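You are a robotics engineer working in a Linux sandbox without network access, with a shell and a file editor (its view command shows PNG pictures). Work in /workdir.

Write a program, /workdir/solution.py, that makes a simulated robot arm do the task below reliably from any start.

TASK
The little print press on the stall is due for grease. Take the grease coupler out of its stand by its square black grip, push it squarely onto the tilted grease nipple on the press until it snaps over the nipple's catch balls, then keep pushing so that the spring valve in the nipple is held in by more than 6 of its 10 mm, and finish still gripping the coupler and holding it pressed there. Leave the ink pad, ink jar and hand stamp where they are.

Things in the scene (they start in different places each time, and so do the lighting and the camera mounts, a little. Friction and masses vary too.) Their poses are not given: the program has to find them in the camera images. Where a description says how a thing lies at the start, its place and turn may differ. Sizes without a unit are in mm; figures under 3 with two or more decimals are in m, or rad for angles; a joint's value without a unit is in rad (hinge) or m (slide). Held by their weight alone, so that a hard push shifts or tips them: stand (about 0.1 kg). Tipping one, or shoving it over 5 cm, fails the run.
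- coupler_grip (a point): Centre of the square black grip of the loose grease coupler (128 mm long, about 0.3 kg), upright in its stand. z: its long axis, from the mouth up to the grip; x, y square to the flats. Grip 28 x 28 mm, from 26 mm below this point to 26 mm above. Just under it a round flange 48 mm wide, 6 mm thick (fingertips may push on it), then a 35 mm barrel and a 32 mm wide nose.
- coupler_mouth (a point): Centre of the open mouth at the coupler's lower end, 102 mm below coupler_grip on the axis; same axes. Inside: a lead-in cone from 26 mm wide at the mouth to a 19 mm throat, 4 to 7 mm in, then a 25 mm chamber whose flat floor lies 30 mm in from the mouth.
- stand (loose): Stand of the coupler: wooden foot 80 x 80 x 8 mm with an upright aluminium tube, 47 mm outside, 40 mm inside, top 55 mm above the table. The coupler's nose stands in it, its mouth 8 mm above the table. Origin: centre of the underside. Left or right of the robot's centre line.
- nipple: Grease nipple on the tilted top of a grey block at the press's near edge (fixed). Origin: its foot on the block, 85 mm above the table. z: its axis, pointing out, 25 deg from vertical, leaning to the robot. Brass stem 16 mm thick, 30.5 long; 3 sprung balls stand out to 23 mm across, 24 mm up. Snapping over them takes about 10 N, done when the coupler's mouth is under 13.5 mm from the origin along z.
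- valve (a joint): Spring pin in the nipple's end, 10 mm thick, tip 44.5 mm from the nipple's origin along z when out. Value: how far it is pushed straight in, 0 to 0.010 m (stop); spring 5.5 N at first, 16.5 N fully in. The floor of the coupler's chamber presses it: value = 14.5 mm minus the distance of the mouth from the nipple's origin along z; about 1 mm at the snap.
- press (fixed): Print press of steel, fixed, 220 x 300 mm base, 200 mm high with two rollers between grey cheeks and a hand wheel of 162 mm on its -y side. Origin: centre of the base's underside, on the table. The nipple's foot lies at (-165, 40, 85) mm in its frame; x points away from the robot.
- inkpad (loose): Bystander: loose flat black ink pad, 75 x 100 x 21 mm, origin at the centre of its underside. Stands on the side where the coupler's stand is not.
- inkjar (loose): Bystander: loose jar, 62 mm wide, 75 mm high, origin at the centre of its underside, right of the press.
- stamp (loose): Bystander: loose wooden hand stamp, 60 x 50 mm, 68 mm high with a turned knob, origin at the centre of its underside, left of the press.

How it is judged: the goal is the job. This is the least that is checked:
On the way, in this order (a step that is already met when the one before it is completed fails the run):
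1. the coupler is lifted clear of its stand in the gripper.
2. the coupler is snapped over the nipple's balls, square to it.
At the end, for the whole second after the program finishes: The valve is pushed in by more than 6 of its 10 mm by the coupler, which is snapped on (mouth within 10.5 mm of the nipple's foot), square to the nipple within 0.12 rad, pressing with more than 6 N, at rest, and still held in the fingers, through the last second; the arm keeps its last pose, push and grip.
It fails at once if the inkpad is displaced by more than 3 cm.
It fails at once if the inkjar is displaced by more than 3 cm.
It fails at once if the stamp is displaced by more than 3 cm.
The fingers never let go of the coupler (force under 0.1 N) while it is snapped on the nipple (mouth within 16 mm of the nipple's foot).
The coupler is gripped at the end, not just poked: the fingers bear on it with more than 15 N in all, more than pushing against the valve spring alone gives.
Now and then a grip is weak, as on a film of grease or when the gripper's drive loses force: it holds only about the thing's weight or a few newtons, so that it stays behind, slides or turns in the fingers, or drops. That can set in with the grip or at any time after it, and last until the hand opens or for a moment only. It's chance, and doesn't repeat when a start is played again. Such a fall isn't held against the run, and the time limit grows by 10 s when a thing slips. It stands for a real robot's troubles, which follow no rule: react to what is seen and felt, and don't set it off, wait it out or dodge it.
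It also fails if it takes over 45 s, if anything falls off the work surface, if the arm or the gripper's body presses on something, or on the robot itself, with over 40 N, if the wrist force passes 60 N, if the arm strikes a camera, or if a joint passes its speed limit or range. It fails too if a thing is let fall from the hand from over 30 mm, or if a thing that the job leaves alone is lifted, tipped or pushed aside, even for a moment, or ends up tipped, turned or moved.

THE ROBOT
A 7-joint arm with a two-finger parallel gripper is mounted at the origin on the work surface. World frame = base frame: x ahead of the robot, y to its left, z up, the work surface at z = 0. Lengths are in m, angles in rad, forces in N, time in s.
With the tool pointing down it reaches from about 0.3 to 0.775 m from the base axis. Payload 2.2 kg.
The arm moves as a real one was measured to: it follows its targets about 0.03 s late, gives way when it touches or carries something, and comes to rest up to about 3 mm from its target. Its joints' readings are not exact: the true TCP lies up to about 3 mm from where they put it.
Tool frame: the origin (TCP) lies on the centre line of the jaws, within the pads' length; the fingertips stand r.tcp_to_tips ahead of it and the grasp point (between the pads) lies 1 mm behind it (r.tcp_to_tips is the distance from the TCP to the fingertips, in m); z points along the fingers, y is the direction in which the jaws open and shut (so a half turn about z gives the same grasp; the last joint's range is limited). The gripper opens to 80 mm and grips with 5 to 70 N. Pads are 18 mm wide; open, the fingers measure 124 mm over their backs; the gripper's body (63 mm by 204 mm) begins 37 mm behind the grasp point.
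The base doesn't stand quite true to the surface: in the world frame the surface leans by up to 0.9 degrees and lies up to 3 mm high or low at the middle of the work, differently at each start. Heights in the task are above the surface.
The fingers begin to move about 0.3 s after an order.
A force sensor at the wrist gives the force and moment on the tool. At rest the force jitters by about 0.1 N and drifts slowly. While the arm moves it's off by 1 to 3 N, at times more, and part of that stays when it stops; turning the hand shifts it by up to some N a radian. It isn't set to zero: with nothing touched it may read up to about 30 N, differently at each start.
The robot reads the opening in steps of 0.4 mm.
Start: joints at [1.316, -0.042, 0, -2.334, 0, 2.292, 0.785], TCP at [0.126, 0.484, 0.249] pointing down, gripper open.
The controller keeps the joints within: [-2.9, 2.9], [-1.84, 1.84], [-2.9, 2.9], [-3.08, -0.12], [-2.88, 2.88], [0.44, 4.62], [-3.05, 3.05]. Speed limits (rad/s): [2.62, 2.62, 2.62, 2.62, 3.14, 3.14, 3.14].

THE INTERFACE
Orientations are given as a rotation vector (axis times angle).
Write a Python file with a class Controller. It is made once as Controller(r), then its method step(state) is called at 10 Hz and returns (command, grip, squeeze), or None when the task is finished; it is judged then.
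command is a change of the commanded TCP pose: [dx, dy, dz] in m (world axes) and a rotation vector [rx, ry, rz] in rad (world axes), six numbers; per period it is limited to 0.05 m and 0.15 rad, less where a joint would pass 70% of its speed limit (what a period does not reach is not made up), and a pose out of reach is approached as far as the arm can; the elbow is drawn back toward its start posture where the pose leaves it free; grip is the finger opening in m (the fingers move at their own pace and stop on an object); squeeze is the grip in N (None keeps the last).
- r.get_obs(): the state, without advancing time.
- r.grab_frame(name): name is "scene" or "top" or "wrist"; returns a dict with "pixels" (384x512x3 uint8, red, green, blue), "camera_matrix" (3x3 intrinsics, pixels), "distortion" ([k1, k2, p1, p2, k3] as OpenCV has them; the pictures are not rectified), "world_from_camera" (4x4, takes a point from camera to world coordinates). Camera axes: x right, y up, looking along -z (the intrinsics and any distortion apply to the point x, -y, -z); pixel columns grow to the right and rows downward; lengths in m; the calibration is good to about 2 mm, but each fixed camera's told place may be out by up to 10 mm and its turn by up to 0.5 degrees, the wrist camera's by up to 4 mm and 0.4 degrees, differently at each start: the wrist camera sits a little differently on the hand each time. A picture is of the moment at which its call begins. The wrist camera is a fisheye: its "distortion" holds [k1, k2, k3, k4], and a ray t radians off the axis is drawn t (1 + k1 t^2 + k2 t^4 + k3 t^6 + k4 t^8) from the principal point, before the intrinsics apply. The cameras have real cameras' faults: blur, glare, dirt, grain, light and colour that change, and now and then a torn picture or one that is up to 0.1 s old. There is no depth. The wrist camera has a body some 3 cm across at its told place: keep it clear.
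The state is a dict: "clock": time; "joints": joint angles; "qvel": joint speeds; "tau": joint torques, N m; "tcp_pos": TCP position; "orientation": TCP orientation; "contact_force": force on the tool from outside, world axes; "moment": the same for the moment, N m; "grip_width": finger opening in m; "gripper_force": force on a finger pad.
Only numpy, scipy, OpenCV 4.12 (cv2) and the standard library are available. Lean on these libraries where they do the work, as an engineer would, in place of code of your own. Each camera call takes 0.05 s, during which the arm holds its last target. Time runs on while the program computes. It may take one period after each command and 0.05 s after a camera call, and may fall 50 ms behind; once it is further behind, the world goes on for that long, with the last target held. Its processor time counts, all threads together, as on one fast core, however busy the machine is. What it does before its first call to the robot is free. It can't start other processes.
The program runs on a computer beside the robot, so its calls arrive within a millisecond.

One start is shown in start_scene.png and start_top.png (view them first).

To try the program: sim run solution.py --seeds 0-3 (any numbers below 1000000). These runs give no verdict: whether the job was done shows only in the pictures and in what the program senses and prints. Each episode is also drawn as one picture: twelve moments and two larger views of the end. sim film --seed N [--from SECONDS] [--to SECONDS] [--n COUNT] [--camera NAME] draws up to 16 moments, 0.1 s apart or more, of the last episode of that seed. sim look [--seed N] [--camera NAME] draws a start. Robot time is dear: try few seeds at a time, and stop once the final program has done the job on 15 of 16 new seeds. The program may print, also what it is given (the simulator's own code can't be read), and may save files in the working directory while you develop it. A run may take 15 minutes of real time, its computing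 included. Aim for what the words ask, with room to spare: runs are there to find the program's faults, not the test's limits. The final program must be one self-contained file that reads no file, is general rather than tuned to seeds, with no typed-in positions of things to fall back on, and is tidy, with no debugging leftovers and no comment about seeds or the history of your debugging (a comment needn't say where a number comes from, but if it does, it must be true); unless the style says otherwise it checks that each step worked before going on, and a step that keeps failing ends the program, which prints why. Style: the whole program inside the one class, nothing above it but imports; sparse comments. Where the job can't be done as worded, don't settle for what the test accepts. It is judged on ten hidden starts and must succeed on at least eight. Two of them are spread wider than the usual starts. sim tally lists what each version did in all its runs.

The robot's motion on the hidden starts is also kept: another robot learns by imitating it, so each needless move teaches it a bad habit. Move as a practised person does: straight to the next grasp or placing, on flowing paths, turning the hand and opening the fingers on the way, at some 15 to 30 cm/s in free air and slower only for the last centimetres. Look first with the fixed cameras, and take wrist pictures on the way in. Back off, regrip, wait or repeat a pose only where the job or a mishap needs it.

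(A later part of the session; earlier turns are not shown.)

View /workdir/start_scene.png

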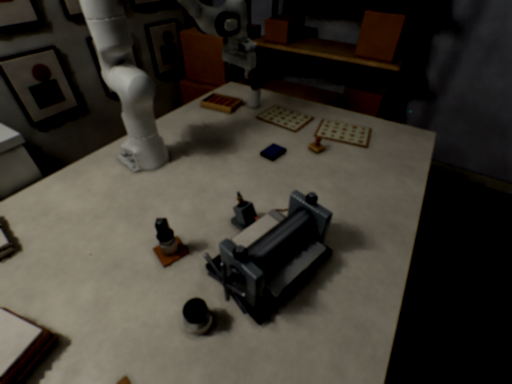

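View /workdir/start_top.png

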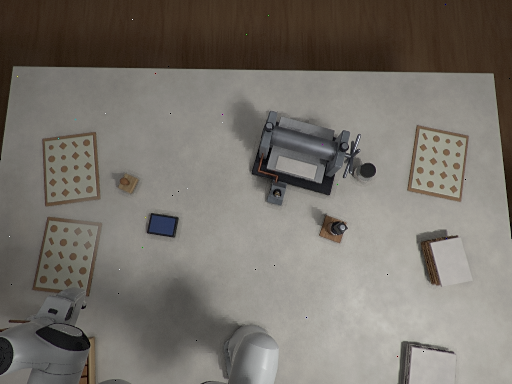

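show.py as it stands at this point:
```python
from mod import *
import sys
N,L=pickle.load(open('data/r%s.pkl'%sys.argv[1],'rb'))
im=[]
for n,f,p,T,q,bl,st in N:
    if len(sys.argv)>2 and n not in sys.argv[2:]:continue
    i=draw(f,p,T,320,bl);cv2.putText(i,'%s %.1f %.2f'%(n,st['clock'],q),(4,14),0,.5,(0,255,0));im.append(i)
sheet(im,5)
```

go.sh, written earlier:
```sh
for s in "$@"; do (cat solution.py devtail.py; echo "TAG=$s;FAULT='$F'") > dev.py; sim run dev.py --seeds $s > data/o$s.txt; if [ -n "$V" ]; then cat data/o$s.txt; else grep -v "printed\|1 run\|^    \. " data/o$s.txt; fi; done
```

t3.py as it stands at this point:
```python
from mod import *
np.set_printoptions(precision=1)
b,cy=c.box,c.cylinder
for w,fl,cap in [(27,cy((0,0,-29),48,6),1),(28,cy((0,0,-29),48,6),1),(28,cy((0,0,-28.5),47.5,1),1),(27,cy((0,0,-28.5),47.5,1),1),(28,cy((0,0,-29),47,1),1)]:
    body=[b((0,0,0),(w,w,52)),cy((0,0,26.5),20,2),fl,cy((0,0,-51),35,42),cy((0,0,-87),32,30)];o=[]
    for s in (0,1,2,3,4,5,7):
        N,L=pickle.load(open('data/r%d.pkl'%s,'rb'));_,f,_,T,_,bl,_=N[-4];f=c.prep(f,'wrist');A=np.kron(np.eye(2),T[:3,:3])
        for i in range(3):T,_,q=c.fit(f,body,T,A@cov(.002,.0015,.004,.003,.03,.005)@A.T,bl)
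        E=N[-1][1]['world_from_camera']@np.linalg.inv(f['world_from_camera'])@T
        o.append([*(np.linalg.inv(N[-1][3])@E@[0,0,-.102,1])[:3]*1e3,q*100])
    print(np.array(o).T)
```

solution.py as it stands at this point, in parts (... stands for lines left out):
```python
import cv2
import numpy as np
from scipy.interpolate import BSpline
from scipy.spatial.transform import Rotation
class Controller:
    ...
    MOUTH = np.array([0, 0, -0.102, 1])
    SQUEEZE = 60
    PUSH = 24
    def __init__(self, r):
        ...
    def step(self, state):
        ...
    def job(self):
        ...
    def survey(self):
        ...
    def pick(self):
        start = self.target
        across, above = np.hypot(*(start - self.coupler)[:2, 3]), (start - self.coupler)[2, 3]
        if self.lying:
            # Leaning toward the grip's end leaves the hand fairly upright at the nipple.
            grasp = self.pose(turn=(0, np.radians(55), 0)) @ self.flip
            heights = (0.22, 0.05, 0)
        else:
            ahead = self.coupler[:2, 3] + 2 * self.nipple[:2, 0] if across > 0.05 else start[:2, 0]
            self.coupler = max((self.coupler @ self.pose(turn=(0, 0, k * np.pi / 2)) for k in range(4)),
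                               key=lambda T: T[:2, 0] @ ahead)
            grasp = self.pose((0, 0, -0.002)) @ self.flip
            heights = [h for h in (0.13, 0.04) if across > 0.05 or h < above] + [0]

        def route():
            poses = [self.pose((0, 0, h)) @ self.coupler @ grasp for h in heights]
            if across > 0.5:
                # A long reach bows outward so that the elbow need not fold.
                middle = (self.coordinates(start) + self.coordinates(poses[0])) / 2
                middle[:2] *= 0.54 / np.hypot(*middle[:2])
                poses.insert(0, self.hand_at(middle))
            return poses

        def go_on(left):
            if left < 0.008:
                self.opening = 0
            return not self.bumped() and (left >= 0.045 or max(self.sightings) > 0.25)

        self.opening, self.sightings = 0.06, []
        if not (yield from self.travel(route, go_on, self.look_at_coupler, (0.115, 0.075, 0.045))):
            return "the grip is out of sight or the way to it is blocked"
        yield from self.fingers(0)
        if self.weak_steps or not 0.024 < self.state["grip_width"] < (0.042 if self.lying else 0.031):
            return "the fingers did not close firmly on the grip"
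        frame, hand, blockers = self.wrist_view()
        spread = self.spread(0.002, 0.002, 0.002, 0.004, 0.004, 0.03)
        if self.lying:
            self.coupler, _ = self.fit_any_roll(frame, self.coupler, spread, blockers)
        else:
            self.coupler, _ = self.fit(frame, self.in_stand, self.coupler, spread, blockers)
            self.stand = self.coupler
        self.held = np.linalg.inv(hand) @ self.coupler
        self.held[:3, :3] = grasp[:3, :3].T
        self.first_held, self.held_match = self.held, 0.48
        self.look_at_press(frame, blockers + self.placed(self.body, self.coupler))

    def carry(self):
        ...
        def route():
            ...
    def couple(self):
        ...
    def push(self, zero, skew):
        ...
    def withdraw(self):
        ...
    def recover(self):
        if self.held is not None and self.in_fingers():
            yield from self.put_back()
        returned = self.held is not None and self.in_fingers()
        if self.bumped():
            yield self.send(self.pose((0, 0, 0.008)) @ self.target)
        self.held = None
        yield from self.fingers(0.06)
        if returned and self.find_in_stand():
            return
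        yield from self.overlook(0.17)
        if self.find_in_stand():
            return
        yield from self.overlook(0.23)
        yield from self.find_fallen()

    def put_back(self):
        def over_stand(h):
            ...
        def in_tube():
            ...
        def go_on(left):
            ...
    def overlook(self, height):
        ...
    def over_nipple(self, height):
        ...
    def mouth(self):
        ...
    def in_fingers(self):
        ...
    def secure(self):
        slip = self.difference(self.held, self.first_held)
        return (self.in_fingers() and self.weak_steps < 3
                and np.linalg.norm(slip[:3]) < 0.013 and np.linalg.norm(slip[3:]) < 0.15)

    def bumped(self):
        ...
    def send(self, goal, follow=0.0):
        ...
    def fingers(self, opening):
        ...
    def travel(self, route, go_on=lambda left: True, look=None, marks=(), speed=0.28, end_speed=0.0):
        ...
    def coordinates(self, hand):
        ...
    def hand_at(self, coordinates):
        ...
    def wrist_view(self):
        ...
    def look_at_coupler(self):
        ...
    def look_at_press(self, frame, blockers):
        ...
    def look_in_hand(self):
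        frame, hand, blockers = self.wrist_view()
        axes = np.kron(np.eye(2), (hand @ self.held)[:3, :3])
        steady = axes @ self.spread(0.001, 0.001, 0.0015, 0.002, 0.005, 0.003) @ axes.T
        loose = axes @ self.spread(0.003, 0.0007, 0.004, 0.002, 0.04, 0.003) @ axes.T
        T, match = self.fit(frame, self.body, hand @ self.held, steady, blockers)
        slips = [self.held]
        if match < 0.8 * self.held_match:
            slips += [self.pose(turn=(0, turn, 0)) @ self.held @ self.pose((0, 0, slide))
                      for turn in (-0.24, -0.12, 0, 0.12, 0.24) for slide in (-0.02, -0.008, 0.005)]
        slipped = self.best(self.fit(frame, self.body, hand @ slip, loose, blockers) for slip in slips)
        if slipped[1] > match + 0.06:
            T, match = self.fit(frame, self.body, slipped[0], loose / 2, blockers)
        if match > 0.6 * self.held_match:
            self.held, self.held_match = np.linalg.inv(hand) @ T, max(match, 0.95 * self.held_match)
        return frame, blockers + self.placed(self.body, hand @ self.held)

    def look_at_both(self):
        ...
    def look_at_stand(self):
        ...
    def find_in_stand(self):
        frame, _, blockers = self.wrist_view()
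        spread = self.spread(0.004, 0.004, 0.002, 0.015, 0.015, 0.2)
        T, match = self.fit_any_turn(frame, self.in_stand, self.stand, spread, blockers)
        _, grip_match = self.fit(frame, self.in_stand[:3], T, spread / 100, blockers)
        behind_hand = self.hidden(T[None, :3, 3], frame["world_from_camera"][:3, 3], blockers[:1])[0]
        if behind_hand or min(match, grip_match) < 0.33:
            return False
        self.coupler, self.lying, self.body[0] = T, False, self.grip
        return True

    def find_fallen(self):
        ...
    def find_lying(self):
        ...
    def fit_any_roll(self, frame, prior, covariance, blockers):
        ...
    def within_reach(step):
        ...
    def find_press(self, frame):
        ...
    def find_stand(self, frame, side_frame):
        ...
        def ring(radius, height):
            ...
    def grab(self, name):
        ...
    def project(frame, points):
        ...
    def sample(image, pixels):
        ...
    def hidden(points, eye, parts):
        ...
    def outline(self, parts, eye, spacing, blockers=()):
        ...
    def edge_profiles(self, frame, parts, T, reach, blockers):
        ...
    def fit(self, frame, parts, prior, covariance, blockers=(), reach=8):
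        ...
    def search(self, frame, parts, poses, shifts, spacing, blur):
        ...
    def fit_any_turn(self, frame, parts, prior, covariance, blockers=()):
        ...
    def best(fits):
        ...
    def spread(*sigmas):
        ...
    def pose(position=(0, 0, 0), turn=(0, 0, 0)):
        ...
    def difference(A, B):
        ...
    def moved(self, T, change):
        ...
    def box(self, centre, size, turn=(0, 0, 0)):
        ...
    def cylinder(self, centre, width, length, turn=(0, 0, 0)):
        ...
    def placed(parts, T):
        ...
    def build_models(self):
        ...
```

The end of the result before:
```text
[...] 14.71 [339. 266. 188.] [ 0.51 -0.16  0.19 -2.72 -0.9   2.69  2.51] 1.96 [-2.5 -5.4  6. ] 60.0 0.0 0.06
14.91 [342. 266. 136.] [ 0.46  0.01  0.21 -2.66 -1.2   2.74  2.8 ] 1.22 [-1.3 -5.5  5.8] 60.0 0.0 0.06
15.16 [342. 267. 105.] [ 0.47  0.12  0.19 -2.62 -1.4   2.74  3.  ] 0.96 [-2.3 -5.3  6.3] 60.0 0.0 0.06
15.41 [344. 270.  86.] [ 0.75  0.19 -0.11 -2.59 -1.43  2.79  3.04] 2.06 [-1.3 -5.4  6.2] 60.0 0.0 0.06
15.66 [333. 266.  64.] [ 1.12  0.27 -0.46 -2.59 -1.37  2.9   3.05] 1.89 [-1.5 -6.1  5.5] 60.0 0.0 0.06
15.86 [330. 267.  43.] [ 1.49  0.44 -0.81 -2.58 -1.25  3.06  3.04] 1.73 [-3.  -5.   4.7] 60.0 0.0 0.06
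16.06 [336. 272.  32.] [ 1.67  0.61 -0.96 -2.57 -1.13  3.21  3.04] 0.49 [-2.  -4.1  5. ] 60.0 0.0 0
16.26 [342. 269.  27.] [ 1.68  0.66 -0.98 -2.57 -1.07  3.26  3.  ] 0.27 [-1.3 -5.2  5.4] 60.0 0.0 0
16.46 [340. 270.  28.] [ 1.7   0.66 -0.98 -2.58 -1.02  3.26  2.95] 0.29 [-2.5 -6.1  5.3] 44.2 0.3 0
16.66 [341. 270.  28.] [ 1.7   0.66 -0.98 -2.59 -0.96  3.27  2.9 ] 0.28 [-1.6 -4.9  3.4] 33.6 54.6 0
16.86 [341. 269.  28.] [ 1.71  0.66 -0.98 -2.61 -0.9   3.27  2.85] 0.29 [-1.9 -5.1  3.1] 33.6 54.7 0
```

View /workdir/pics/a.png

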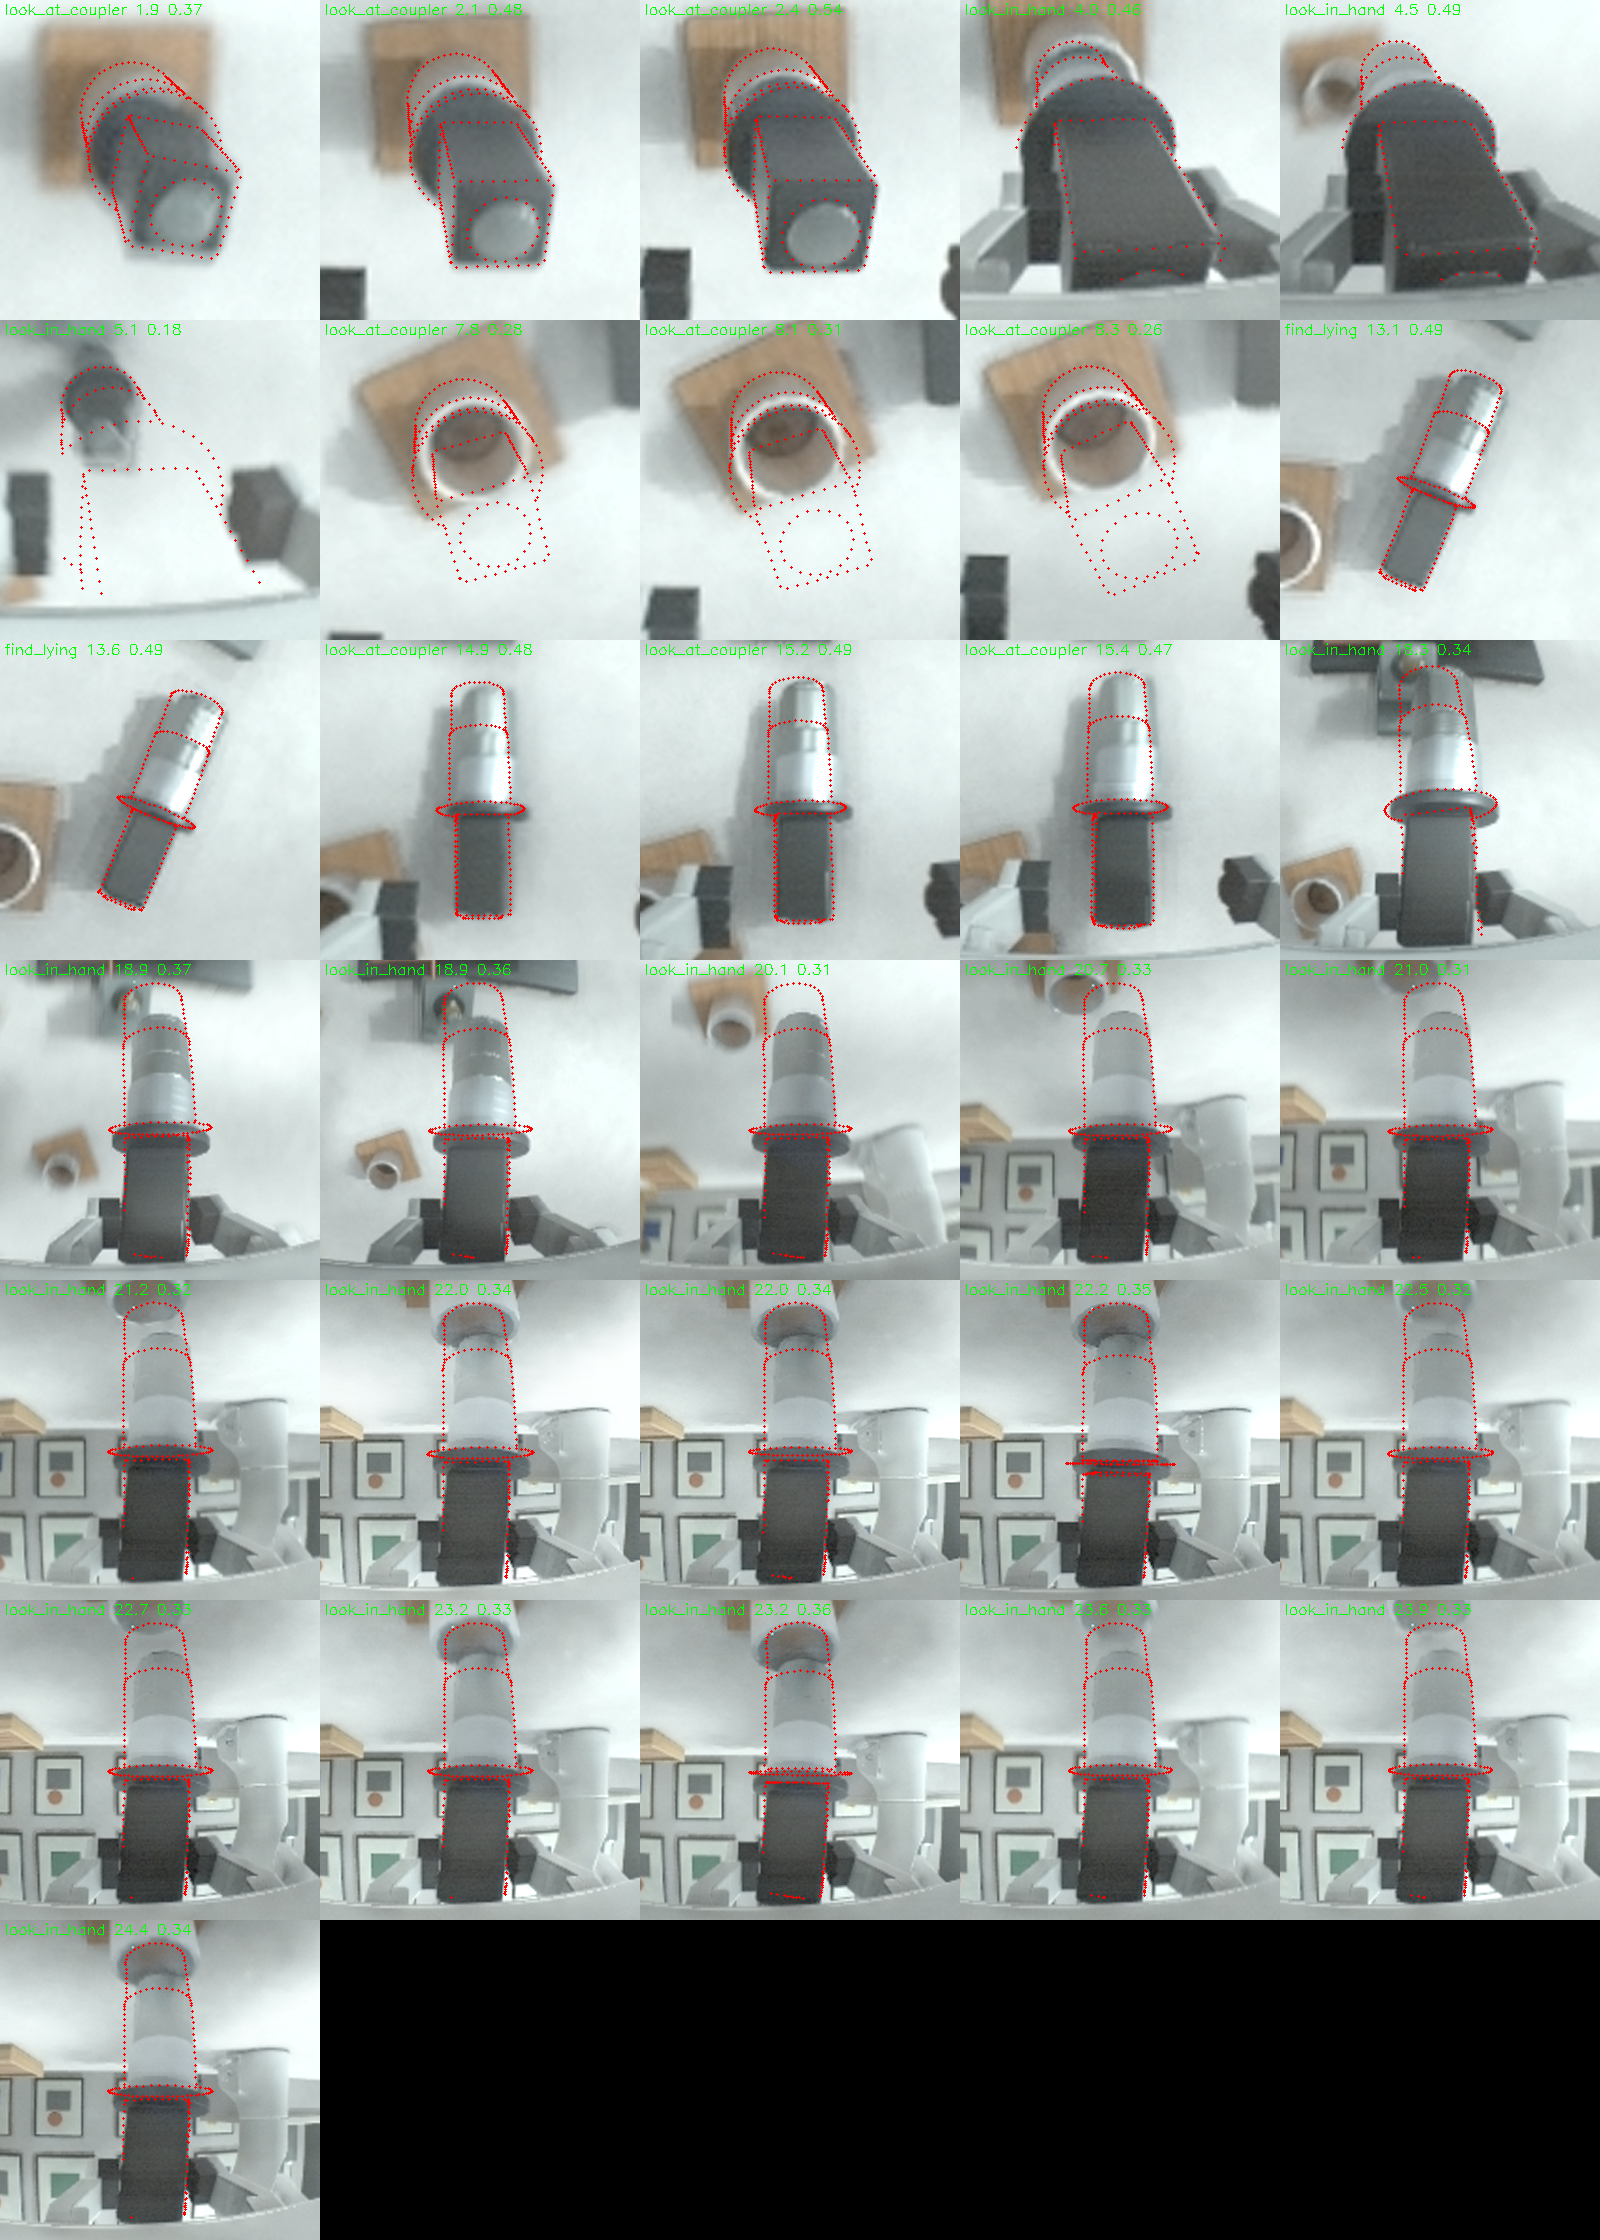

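```bash
cd /workdir; python3 - <<'E'
s=open('solution.py').read()
def rep(a,b):
    global s
    assert s.count(a)==1,a
    s=s.replace(a,b)
rep("""        yield from self.overlook(0.17)
        if self.find_in_stand():
            return
""","""        if np.hypot(*(self.hand - self.stand)[:2, 3]) < 0.04:
            yield from self.overlook(0.16)
            if self.find_in_stand():
                return
""")
rep("""        behind_hand = self.hidden(T[None, :3, 3], frame["world_from_camera"][:3, 3], blockers[:1])[0]
        if behind_hand or min(match, grip_match) < 0.33:""","""        if match < 0.33 or grip_match < 0.3:""")
rep("self.in_stand[:3], T","self.in_stand[:2], T")
rep("""            # Leaning toward the grip's end leaves the hand fairly upright at the nipple.
            grasp = self.pose(turn=(0, np.radians(55), 0)) @ self.flip""","""            # Lean toward the grip's end, but less toward the base, where the wrist runs out of room.
            outward = -self.coupler[:2, 2] @ self.coupler[:2, 3] / np.hypot(*self.coupler[:2, 3])
            grasp = self.pose(turn=(0, np.radians(57 + 15 * max(outward, 0)), 0)) @ self.flip""")
rep("self.spread(0.003, 0.0007, 0.004, 0.002, 0.04, 0.003)","self.spread(0.003, 0.0007, 0.004, 0.04 if self.lying else 0.002, 0.04, 0.003)")
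rep("self.spread(0.001, 0.001, 0.0015, 0.002, 0.005, 0.003)","self.spread(0.001, 0.001, 0.0015, 0.02 if self.lying else 0.002, 0.005, 0.003)")
rep("np.linalg.norm(slip[3:]) < 0.15)","np.linalg.norm(slip[3:]) < (0.4 if self.lying else 0.15))")
open('solution.py','w').write(s)
E
F=drop:carry1:8 bash go.sh 18 19 20;  F=drop:carry1:1 bash go.sh 21
```

```text
seed 18: ran (17.98 s, 1.23 s of it while the program computed)
  peaks (forces smoothed over 0.04 s; joint_speed as a share of its limit): {'wrist_N': 18.18, 'joint_speed': 0.7}
    Trouble: the coupler slipped on the way
    PUSH 31:-0 27:-0 24:1 23:8 22:9 19:1 12:7 11:9 11:10 9:12 7:13 7:14 6:14 5:16 5:16 5:17 5:18 5:19 5:19 5:20
    Coupled: mouth 9.4 mm from the foot, skew 0.014 rad, push 20 N, grip 60 N
    END mouth [ 1.2 -0.   9.4] force [ 1.8 -0.5 20.1] skew 0.014 grip 60
seed 18 drawn, picture: /workdir/pics/film_35_18.png
seed 19: ran (17.77 s, 0.97 s of it while the program computed)
  peaks (forces smoothed over 0.04 s; joint_speed as a share of its limit): {'wrist_N': 17.53, 'joint_speed': 0.76}
    Trouble: the coupler slipped on the way
    PUSH 33:-0 29:0 26:0 23:8 22:9 20:5 14:5 12:8 11:10 10:11 8:13 7:14 6:15 6:16 5:16 5:17 5:19 5:19 5:20
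    Coupled: mouth 5.4 mm from the foot, skew 0.022 rad, push 20 N, grip 60 N
    END mouth [-3.  -0.6  5.4] force [ 0.3 -3.1 20.2] skew 0.022 grip 60
seed 19 drawn, picture: /workdir/pics/film_36_19.png
seed 20: ran (18.83 s, 1.18 s of it while the program computed)
  peaks (forces smoothed over 0.04 s; joint_speed as a share of its limit): {'wrist_N': 17.42, 'joint_speed': 0.75}
    Trouble: the coupler slipped on the way
    PUSH 31:-1 28:-0 24:1 23:9 22:10 19:1 12:7 11:9 11:10 9:11 7:13 7:14 6:15 5:16 5:18 5:17 5:19 5:20
    Coupled: mouth 7.0 mm from the foot, skew 0.018 rad, push 20 N, grip 59 N
    END mouth [-1.8 -0.9  7. ] force [ 0.   0.2 20.2] skew 0.018 grip 59
seed 20 drawn, picture: /workdir/pics/film_37_20.png
seed 21: ran (13.98 s, 0.63 s of it while the program computed)
  peaks (forces smoothed over 0.04 s; joint_speed as a share of its limit): {'wrist_N': 18.5, 'joint_speed': 0.36}
    Trouble: the coupler slipped on the way
    PUSH 41:-0 37:0 33:-0 29:1 26:1 23:4 21:8 17:-2 12:8 11:9 10:11 8:13 6:15 6:15 5:16 5:18 5:19 5:20
    Coupled: mouth -2.9 mm from the foot, skew 0.013 rad, push 21 N, grip 56 N
    END mouth [ 3.6  1.2 -2.9] force [-2.4 -1.9 20.6] skew 0.013 grip 56
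seed 21 drawn, picture: /workdir/pics/film_38_21.png
```

```bash
cd /workdir; cut -c1-120 data/o21.txt; python3 show.py 21 look_at_coupler look_in_hand find_in_stand
```

View /workdir/pics/a.png

```text
seed 21: ran (13.98 s, 0.63 s of it while the program computed)
  peaks (forces smoothed over 0.04 s; joint_speed as a share of its limit): {'wrist_N': 18.5, 'joint_speed': 0.36}
  printed:
    . 0.0 find_press [615.4  26.7  87.6] [-14.3 -24.8  -0.1] 0.58 2 
    . 0.0 find_stand [431.9 236.5 109.8] [34.3  0.  -0. ] 0.64 14 0.64
    . 0.0 pick1 [ 1.3 -0.   0.  -2.3  0.   2.3  0.8]
    . 2.08 look_at_coupler [424.8 225.6 112.8] [42.9  0.  -0. ] 0.36 3 
    . 2.33 look_at_coupler [422.5 225.6 110.5] [42.7 -0.  -0. ] 0.53 3 
    . 2.58 look_at_coupler [421.6 224.7 109.3] [42.2 -0.   0. ] 0.57 3 
    . 3.83 look_at_press [609.4  18.6  84.8] [-13.8 -24.5  -0.5] 0.55 1 
    . 3.83 carry1 [ 0.7  0.2 -0.2 -2.5  0.1  2.7  0.5]
    . 4.58 look_in_hand [-1.2 -0.3  6. ] [0. 0. 0.] 0.12 17 
    . 4.58 look_at_press [611.2  19.9  81.7] [-13.4 -24.5  -0.5] 0.26 1 
    Trouble: the coupler slipped on the way
    . 4.58 recover1 [ 0.6 -0.1 -0.2 -2.4 -0.   2.4  0.6]
    . 5.67 find_in_stand [426.5 231.6 112.1] [ 7.1  1.  -0.1] 0.49 4 [np.float64(0.48), np.float64(0.49), np.float64(0.4
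    . 5.67 pick2 [ 0.6 -0.1 -0.1 -2.4 -0.   2.3  0.6]
    . 6.03 look_at_coupler [425.1 232.2 110.5] [ 0.4  0.8 -0.6] 0.38 3 
    . 6.28 look_at_coupler [423.9 231.1 106.8] [ 9.7  1.  -0.2] 0.35 3 
    . 6.62 look_at_coupler [422.5 230.9 104.6] [37.   1.   0.3] 0.35 3 
    . 7.88 look_at_press [609.5  18.8  85. ] [-13.8 -24.3  -0.7] 0.53 1 
    . 7.88 carry2 [ 0.5  0.2  0.  -2.4  0.   2.7  0.7]
    . 8.53 look_in_hand [-0.4 -2.5  1. ] [ 0.  3. -0.] 0.39 18 
    . 8.53 look_at_press [608.4  19.6  86.8] [-13.6 -24.4  -0.6] 0.26 1 
    . 9.23 look_in_hand [-0.4 -2.8  0.7] [ 0.   3.1 -0. ] 0.43 2 
    . 9.23 look_at_press [609.3  17.7  82.5] [-13.4 -24.3  -0.7] 0.38 1 
    . 9.78 look_in_hand [-0.2 -2.7  1.1] [ 0.1  3.1 -0.1] 0.41 2 
    . 9.78 look_at_press [607.6  19.3  82.2] [-13.8 -24.3  -0.5] 0.42 1 
    . 10.03 look_in_hand [ 0.1 -2.4  1.6] [ 0.1  3.1 -0.1] 0.38 2 
    . 10.03 look_at_press [606.5  20.8  82.5] [-13.8 -24.2  -0.4] 0.54 1 
    . 10.28 look_in_hand [ 0.1 -2.5  1.6] [ 0.2  3.2 -0.1] 0.4 2 
    . 10.28 look_at_press [606.5  20.8  82.6] [-13.8 -24.2  -0.4] 0.58 1 
    . 10.43 couple1 [ 0.1  0.  -0.  -2.5 -0.7  2.9  1.7]
    PUSH 41:-0 37:0 33:-0 29:1 26:1 23:4 21:8 17:-2 12:8 11:9 10:11 8:13 6:15 6:15 5:16 5:18 5:19 5:20
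    . 12.63 look_in_hand [-0.1 -2.9  1. ] [ 0.2  3.3 -0.1] 0.39 2 
    . 12.63 look_at_press [605.6  20.4  83.1] [-13.8 -24.   -0.3] 0.58 1 
    Coupled: mouth -2.9 mm from the foot, skew 0.013 rad, push 21 N, grip 56 N
    END mouth [ 3.6  1.2 -2.9] force [-2.4 -1.9 20.6] skew 0.013 grip 56
seed 21 drawn, picture: /workdir/pics/film_38_21.png
1 run
```

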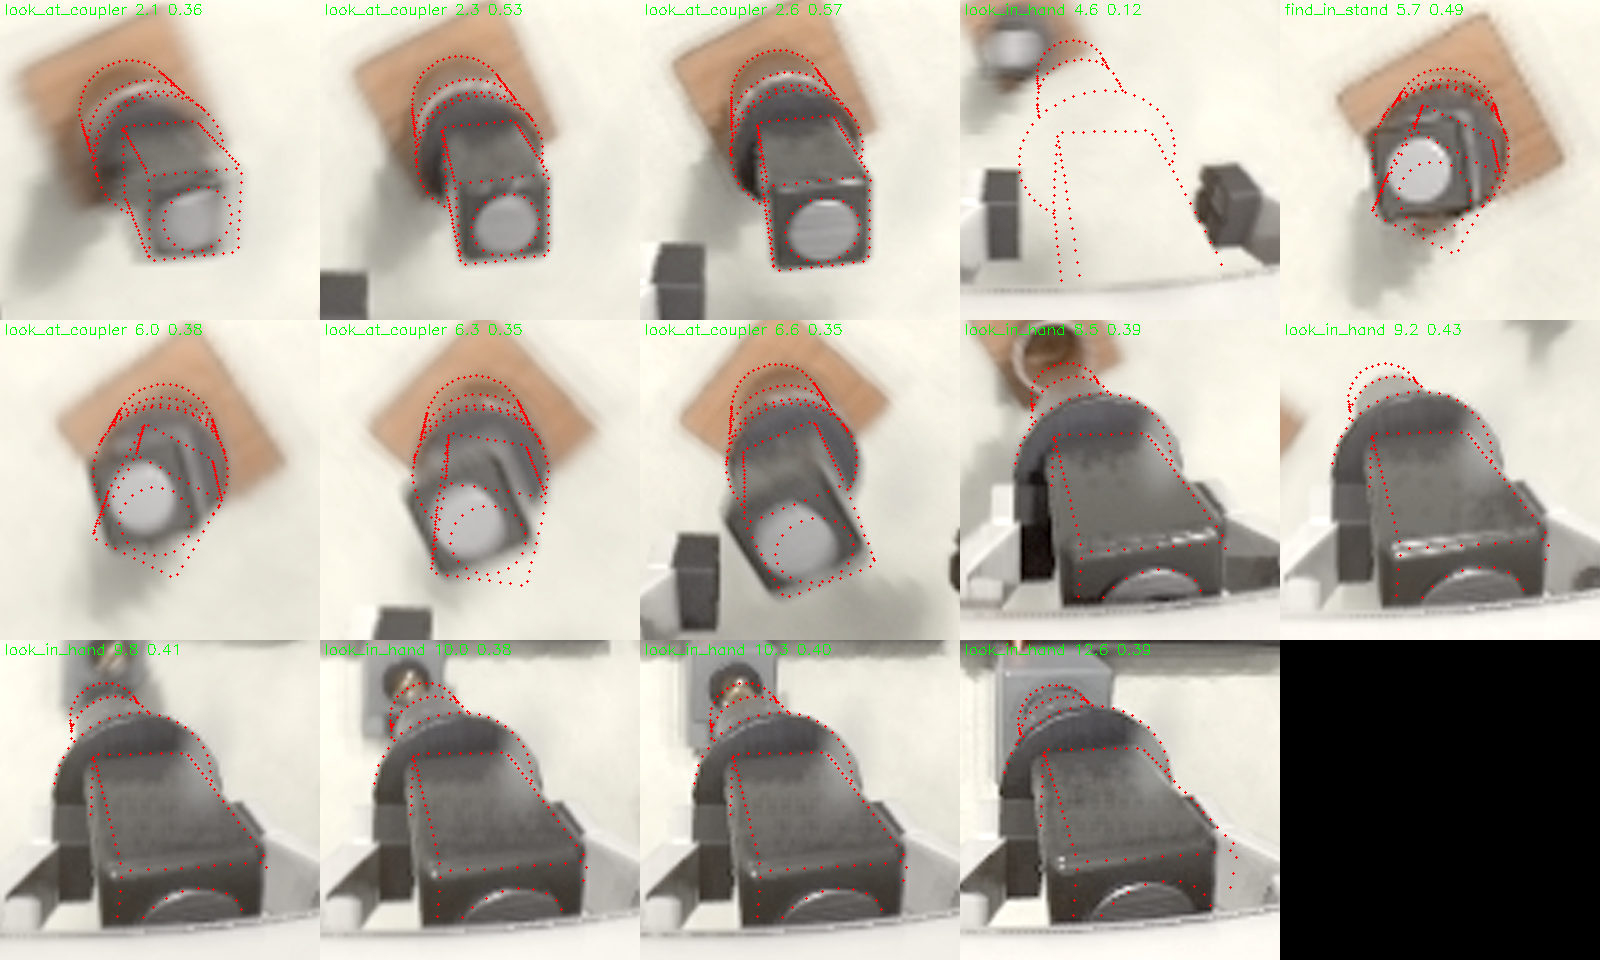

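```bash
cd /workdir; python3 - <<'E'
s=open('solution.py').read()
def rep(a,b):
    global s
    assert s.count(a)==1,a
    s=s.replace(a,b)
rep("""        spread = self.spread(0.004, 0.004, 0.002, 0.015, 0.015, 0.2)
        T, match = self.fit_any_turn(frame, self.in_stand, self.stand, spread, blockers)
""","""        spread = self.spread(0.003, 0.003, 0.0015, 0.03, 0.03, 0.2)
        # Once let go of, it may lean in the tube.
        leans = [(0, 0, 0)] + [(0.11 * np.cos(a), 0.11 * np.sin(a), 0) for a in np.arange(6) * np.pi / 3]
        guesses = [self.stand @ self.pose((0, 0, -0.08), lean) @ self.pose((0, 0, 0.08)) for lean in leans]
        T, match = self.best(self.fit_any_turn(frame, self.in_stand, G, spread, blockers) for G in guesses)
""")
rep("""spread, blockers)
            self.stand = self.coupler
""","""spread, blockers)
            if self.coupler[2, 2] > np.cos(0.025):
                self.stand = self.coupler
""")
rep("if match < 0.33 or grip_match < 0.3:","if match < 0.35 or grip_match < 0.33:")
open('solution.py','w').write(s)
E
cat > t7.py <<'E'
import pickle,numpy as np,cv2
from solution import Controller
c=Controller(None)
def prep(f,w=True):f=dict(f);f['fisheye']=w;f['image']=cv2.GaussianBlur(f['pixels'].astype('f'),(0,0),.7);return f
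fit=c.fit;Q=[]
c.fit=lambda *a:(Q.append(fit(*a)),Q[-1])[1]
for s in (10,15,17,21):
    N,L=pickle.load(open('data/r%d.pkl'%s,'rb'));c.stand=N[4][3]
    for n in N:
        if n[0]=='find_in_stand':
            Q.clear();c.wrist_view=lambda:(prep(n[1]),0,n[5]);print(s,c.find_in_stand(),max(q[1] for q in Q[:-1]),Q[-1][1],np.arccos(c.coupler[2,2]))
E
python3 t7.py; F=drop:carry1:1 bash go.sh 21; F=drop:carry1:3 bash go.sh 22; grep -h "find_in_stand" data/o2[12].txt | cut -c1-80
```

```text
10 True 0.6066138264063511 0.682939817613447 0.007841282881059047
15 True 0.6116827318061133 0.5741523751211423 0.013815759063845212
17 True 0.5975207458720885 0.7479161940605437 0.002018618073600308
21 True 0.6215015489495368 0.6276657138822875 0.13116391447963968
seed 21: ran (13.76 s, 0.61 s of it while the program computed)
  peaks (forces smoothed over 0.04 s; joint_speed as a share of its limit): {'wrist_N': 19.31, 'joint_speed': 0.32}
    Trouble: the coupler slipped on the way
    PUSH 32:0 28:-0 24:5 23:9 21:8 17:-1 12:8 11:9 10:11 8:12 6:14 6:15 5:16 5:19 5:20 5:20
    Coupled: mouth 6.5 mm from the foot, skew 0.010 rad, push 20 N, grip 60 N
    END mouth [ 1.2 -0.4  6.5] force [-4.  -2.3 20.5] skew 0.010 grip 60
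seed 21 drawn, picture: /workdir/pics/film_39_21.png
seed 22: ran (18.31 s, 1.06 s of it while the program computed)
  peaks (forces smoothed over 0.04 s; joint_speed as a share of its limit): {'wrist_N': 17.91, 'joint_speed': 0.62}
    Trouble: the coupler slipped on the way
    PUSH 28:-1 24:1 23:9 22:10 20:6 13:5 11:9 11:10 9:11 8:13 7:14 6:14 5:15 5:18 5:17 5:19 5:20
    Coupled: mouth 11.0 mm from the foot, skew 0.021 rad, push 20 N, grip 59 N
    END mouth [ 1.6 -0.7 11. ] force [ 0.   1.2 20.4] skew 0.021 grip 59
seed 22 drawn, picture: /workdir/pics/film_40_22.png
    . 5.67 find_in_stand [422.9 225.2 112. ] [44.7  1.7  0.3] 0.66 22 [np.float6
```

```bash
cd /workdir; md5sum solution.py; sim run solution.py --seeds 100-107 | grep -v "printed:\|drawn"
```

```text
1ea945190549065503695d84714698d2  solution.py
seed 100: ran (9.48 s, 0.33 s of it while the program computed)
  peaks (forces smoothed over 0.04 s; joint_speed as a share of its limit): {'wrist_N': 18.67, 'joint_speed': 0.27}
    Coupled: mouth 7.4 mm from the foot, skew 0.005 rad, push 20 N, grip 59 N
seed 101: ran (11.49 s, 0.34 s of it while the program computed)
  peaks (forces smoothed over 0.04 s; joint_speed as a share of its limit): {'wrist_N': 17.88, 'joint_speed': 0.23}
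    Coupled: mouth 7.2 mm from the foot, skew 0.003 rad, push 20 N, grip 60 N
seed 102: ran (11.8 s, 0.35 s of it while the program computed)
  peaks (forces smoothed over 0.04 s; joint_speed as a share of its limit): {'wrist_N': 26.55, 'joint_speed': 0.31}
    Coupled: mouth 9.3 mm from the foot, skew 0.015 rad, push 27 N, grip 59 N
seed 103: ran (9.78 s, 0.33 s of it while the program computed)
  peaks (forces smoothed over 0.04 s; joint_speed as a share of its limit): {'wrist_N': 23.81, 'joint_speed': 0.38}
    Coupled: mouth 6.5 mm from the foot, skew 0.012 rad, push 24 N, grip 59 N
seed 104: ran (9.68 s, 0.33 s of it while the program computed)
  peaks (forces smoothed over 0.04 s; joint_speed as a share of its limit): {'wrist_N': 18.63, 'joint_speed': 0.3}
    Coupled: mouth 8.7 mm from the foot, skew 0.011 rad, push 21 N, grip 59 N
seed 105: ran (11.87 s, 0.33 s of it while the program computed)
  peaks (forces smoothed over 0.04 s; joint_speed as a share of its limit): {'wrist_N': 23.08, 'joint_speed': 0.3}
    Coupled: mouth 6.9 mm from the foot, skew 0.012 rad, push 24 N, grip 59 N
seed 106: ran (9.48 s, 0.33 s of it while the program computed)
  peaks (forces smoothed over 0.04 s; joint_speed as a share of its limit): {'wrist_N': 24.53, 'joint_speed': 0.37}
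    Coupled: mouth 9.9 mm from the foot, skew 0.012 rad, push 26 N, grip 59 N
seed 107: ran (11.6 s, 0.35 s of it while the program computed)
  peaks (forces smoothed over 0.04 s; joint_speed as a share of its limit): {'wrist_N': 18.81, 'joint_speed': 0.24}
    Coupled: mouth 7.4 mm from the foot, skew 0.005 rad, push 21 N, grip 60 N
8 run
```

```bash
cd /workdir; sim run solution.py --seeds 108-115 | grep -v "printed:\|drawn"; sim tally | tail -8; python3 - <<'E'
import cv2,glob,numpy as np
im=[]
for s in range(100,116):
    g=glob.glob('pics/film_*_%d.png'%s)
    if g: im.append(cv2.imread(g[-1])[760:1060,680:1120])
im+=[im[0]*0]*(-len(im)%4);print(len(im))
cv2.imwrite('pics/a.png',np.vstack([np.hstack(im[i:i+4]) for i in range(0,len(im),4)]))
cv2.imwrite('pics/b.png',cv2.imread(glob.glob('pics/film_*_102.png')[0]))
E
```

View /workdir/pics/a.png

View /workdir/pics/b.png

```text
seed 108: ran (11.91 s, 0.36 s of it while the program computed)
  peaks (forces smoothed over 0.04 s; joint_speed as a share of its limit): {'wrist_N': 22.62, 'joint_speed': 0.34}
    Coupled: mouth 6.1 mm from the foot, skew 0.014 rad, push 25 N, grip 60 N
seed 109: ran (9.5 s, 0.35 s of it while the program computed)
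  peaks (forces smoothed over 0.04 s; joint_speed as a share of its limit): {'wrist_N': 19.24, 'joint_speed': 0.35}
    Coupled: mouth 10.1 mm from the foot, skew 0.006 rad, push 20 N, grip 57 N
seed 110: ran (9.31 s, 0.36 s of it while the program computed)
  peaks (forces smoothed over 0.04 s; joint_speed as a share of its limit): {'wrist_N': 18.28, 'joint_speed': 0.25}
    Coupled: mouth 9.0 mm from the foot, skew 0.011 rad, push 21 N, grip 60 N
seed 111: ran (9.57 s, 0.33 s of it while the program computed)
  peaks (forces smoothed over 0.04 s; joint_speed as a share of its limit): {'wrist_N': 29.94, 'joint_speed': 0.3}
    Coupled: mouth 7.6 mm from the foot, skew 0.012 rad, push 21 N, grip 60 N
seed 112: ran (9.58 s, 0.33 s of it while the program computed)
  peaks (forces smoothed over 0.04 s; joint_speed as a share of its limit): {'wrist_N': 21.32, 'joint_speed': 0.33}
    Coupled: mouth 5.4 mm from the foot, skew 0.013 rad, push 21 N, grip 59 N
seed 113: ran (10.52 s, 0.28 s of it while the program computed)
  peaks (forces smoothed over 0.04 s; joint_speed as a share of its limit): {'wrist_N': 19.44, 'joint_speed': 0.36}
    Coupled: mouth 8.7 mm from the foot, skew 0.006 rad, push 21 N, grip 57 N
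seed 114: ran (9.37 s, 0.32 s of it while the program computed)
  peaks (forces smoothed over 0.04 s; joint_speed as a share of its limit): {'wrist_N': 24.79, 'joint_speed': 0.28}
    Coupled: mouth 7.9 mm from the foot, skew 0.015 rad, push 21 N, grip 60 N
seed 115: ran (11.83 s, 0.38 s of it while the program computed)
  peaks (forces smoothed over 0.04 s; joint_speed as a share of its limit): {'wrist_N': 20.55, 'joint_speed': 0.26}
    Coupled: mouth 7.0 mm from the foot, skew 0.016 rad, push 21 N, grip 60 N
8 run
version 27, dev.py: 1 runs, on seeds 19; peak wrist force 17 N, highest fall 130 mm, largest shift of a thing to be left alone 3 mm
version 28, dev.py: 1 runs, on seeds 18; peak wrist force 18 N, highest fall 124 mm, largest shift of a thing to be left alone 0 mm
version 29, dev.py: 1 runs, on seeds 19; peak wrist force 18 N, highest fall 133 mm, largest shift of a thing to be left alone 0 mm
version 30, dev.py: 1 runs, on seeds 20; peak wrist force 17 N, highest fall 102 mm, largest shift of a thing to be left alone 0 mm
version 31, dev.py: 1 runs, on seeds 21; peak wrist force 18 N, highest fall 42 mm, largest shift of a thing to be left alone 1 mm
version 32, dev.py: 1 runs, on seeds 21; peak wrist force 19 N, highest fall 48 mm, largest shift of a thing to be left alone 2 mm
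version 33, dev.py: 1 runs, on seeds 22; peak wrist force 18 N, highest fall 49 mm, largest shift of a thing to be left alone 3 mm
version 34, solution.py as it stands: 16 runs, on seeds 100-115; peak wrist force 30 N, highest fall 0 mm, largest shift of a thing to be left alone 1 mm
16
```

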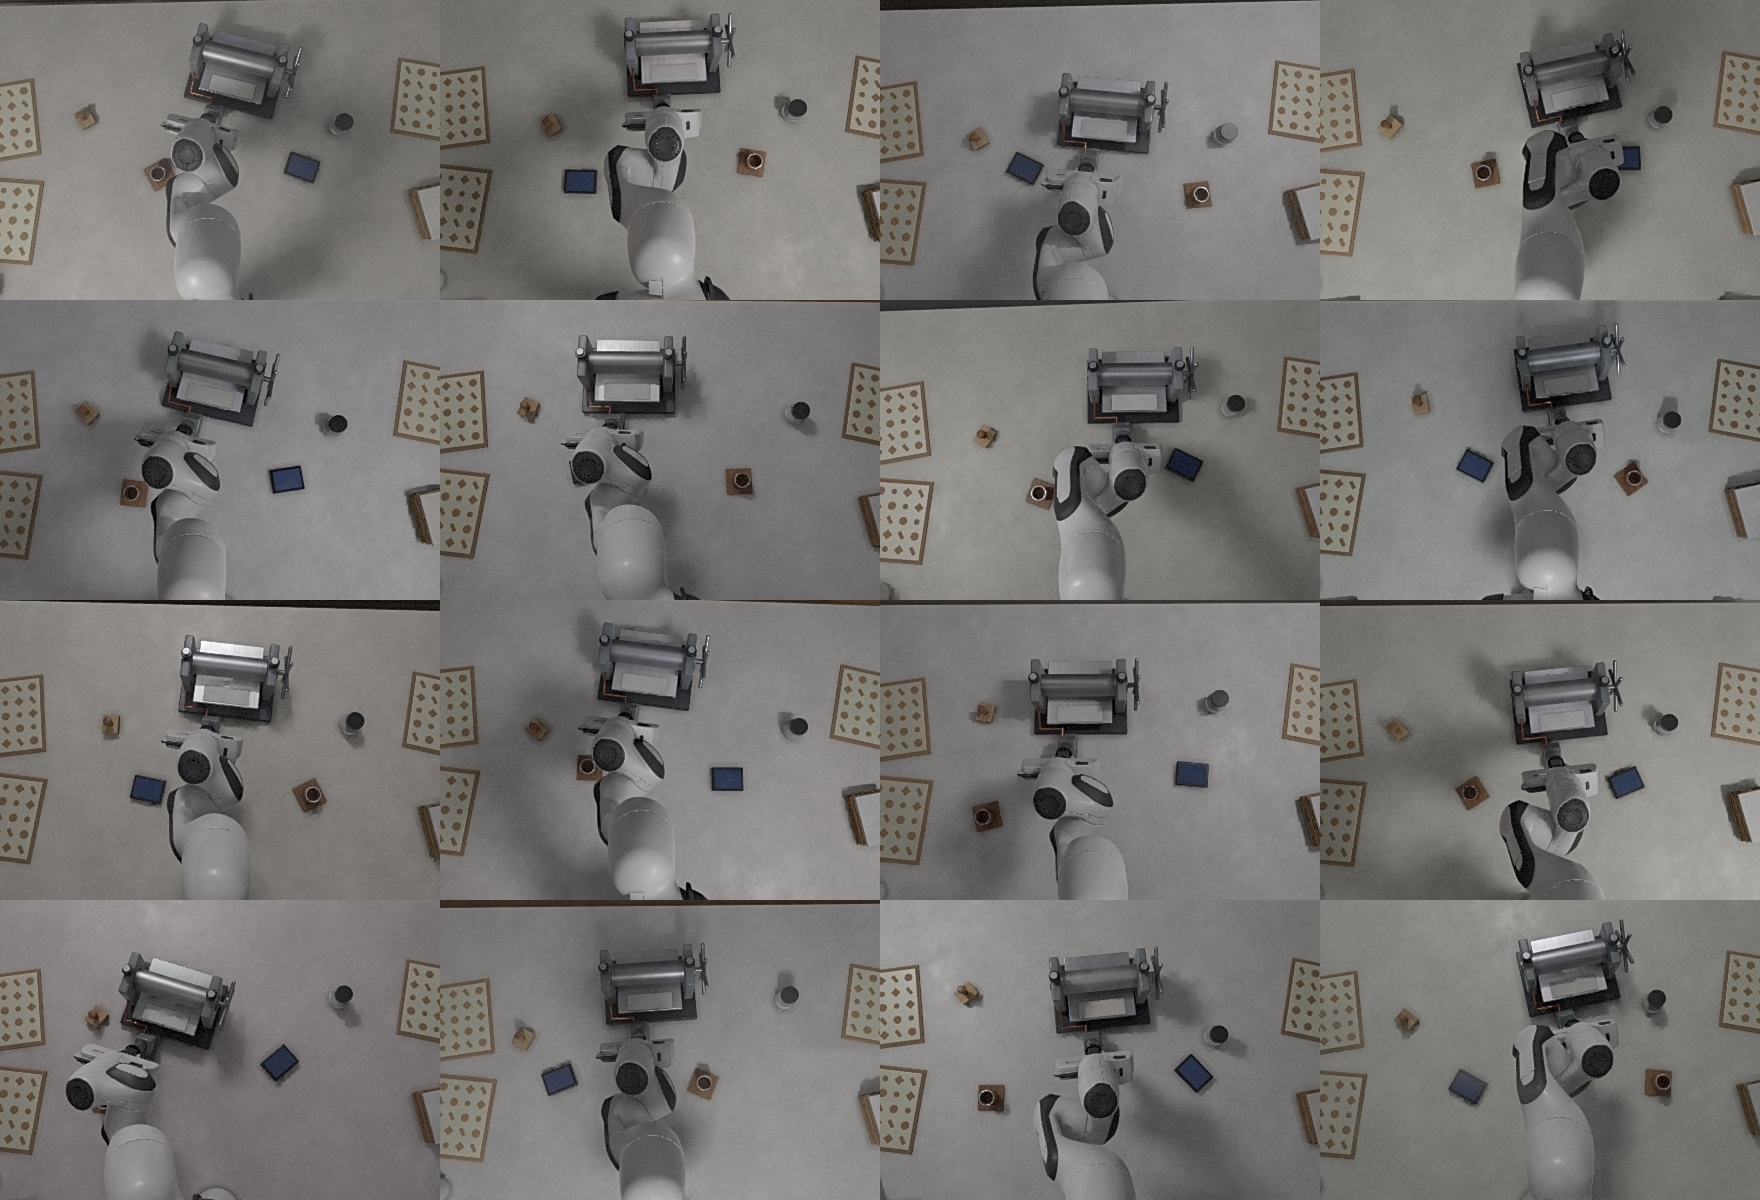

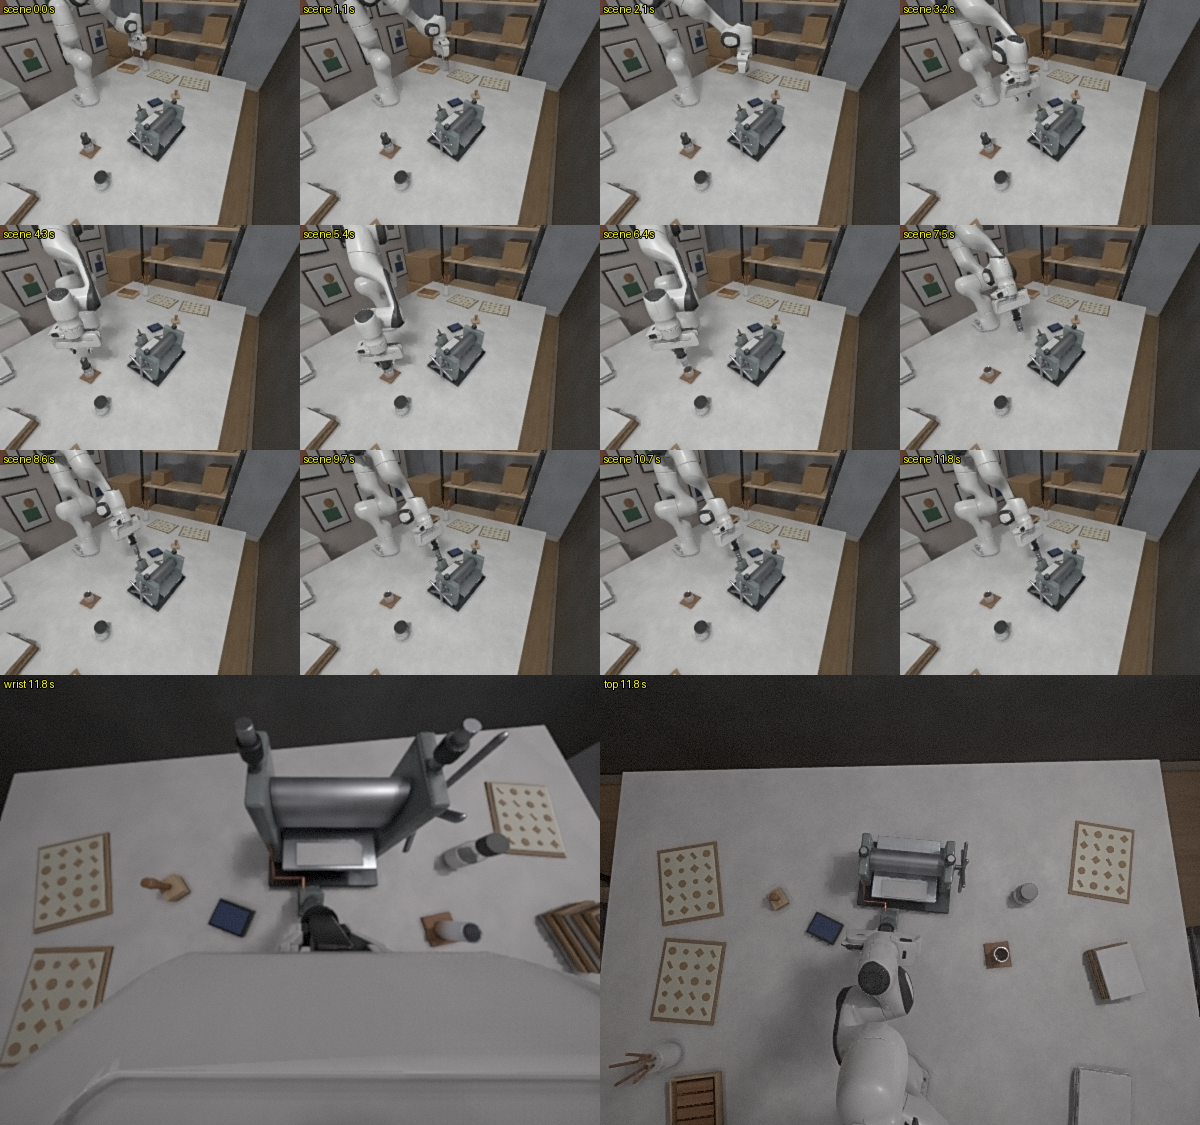

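```bash
cd /workdir; sim tally | cut -c1-190; md5sum solution.py; grep -n "seed\|pickle\|open(" solution.py
```

```text
versions 1-22: 29 runs
version 23, dev.py: 1 runs, on seeds 17; peak wrist force 19 N, highest fall 1 mm, largest shift of a thing to be left alone 0 mm
version 24, dev.py: 1 runs, on seeds 18; peak wrist force 19 N, highest fall 102 mm, largest shift of a thing to be left alone 0 mm
version 25, dev.py: 1 runs, on seeds 19; peak wrist force 6 N, highest fall 133 mm, largest shift of a thing to be left alone 0 mm
version 26, dev.py: 1 runs, on seeds 18; peak wrist force 19 N, highest fall 120 mm, largest shift of a thing to be left alone 0 mm
version 27, dev.py: 1 runs, on seeds 19; peak wrist force 17 N, highest fall 130 mm, largest shift of a thing to be left alone 3 mm
version 28, dev.py: 1 runs, on seeds 18; peak wrist force 18 N, highest fall 124 mm, largest shift of a thing to be left alone 0 mm
version 29, dev.py: 1 runs, on seeds 19; peak wrist force 18 N, highest fall 133 mm, largest shift of a thing to be left alone 0 mm
version 30, dev.py: 1 runs, on seeds 20; peak wrist force 17 N, highest fall 102 mm, largest shift of a thing to be left alone 0 mm
version 31, dev.py: 1 runs, on seeds 21; peak wrist force 18 N, highest fall 42 mm, largest shift of a thing to be left alone 1 mm
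version 32, dev.py: 1 runs, on seeds 21; peak wrist force 19 N, highest fall 48 mm, largest shift of a thing to be left alone 2 mm
version 33, dev.py: 1 runs, on seeds 22; peak wrist force 18 N, highest fall 49 mm, largest shift of a thing to be left alone 3 mm
version 34, solution.py as it stands: 16 runs, on seeds 100-115; peak wrist force 30 N, highest fall 0 mm, largest shift of a thing to be left alone 1 mm
1ea945190549065503695d84714698d2  solution.py
```

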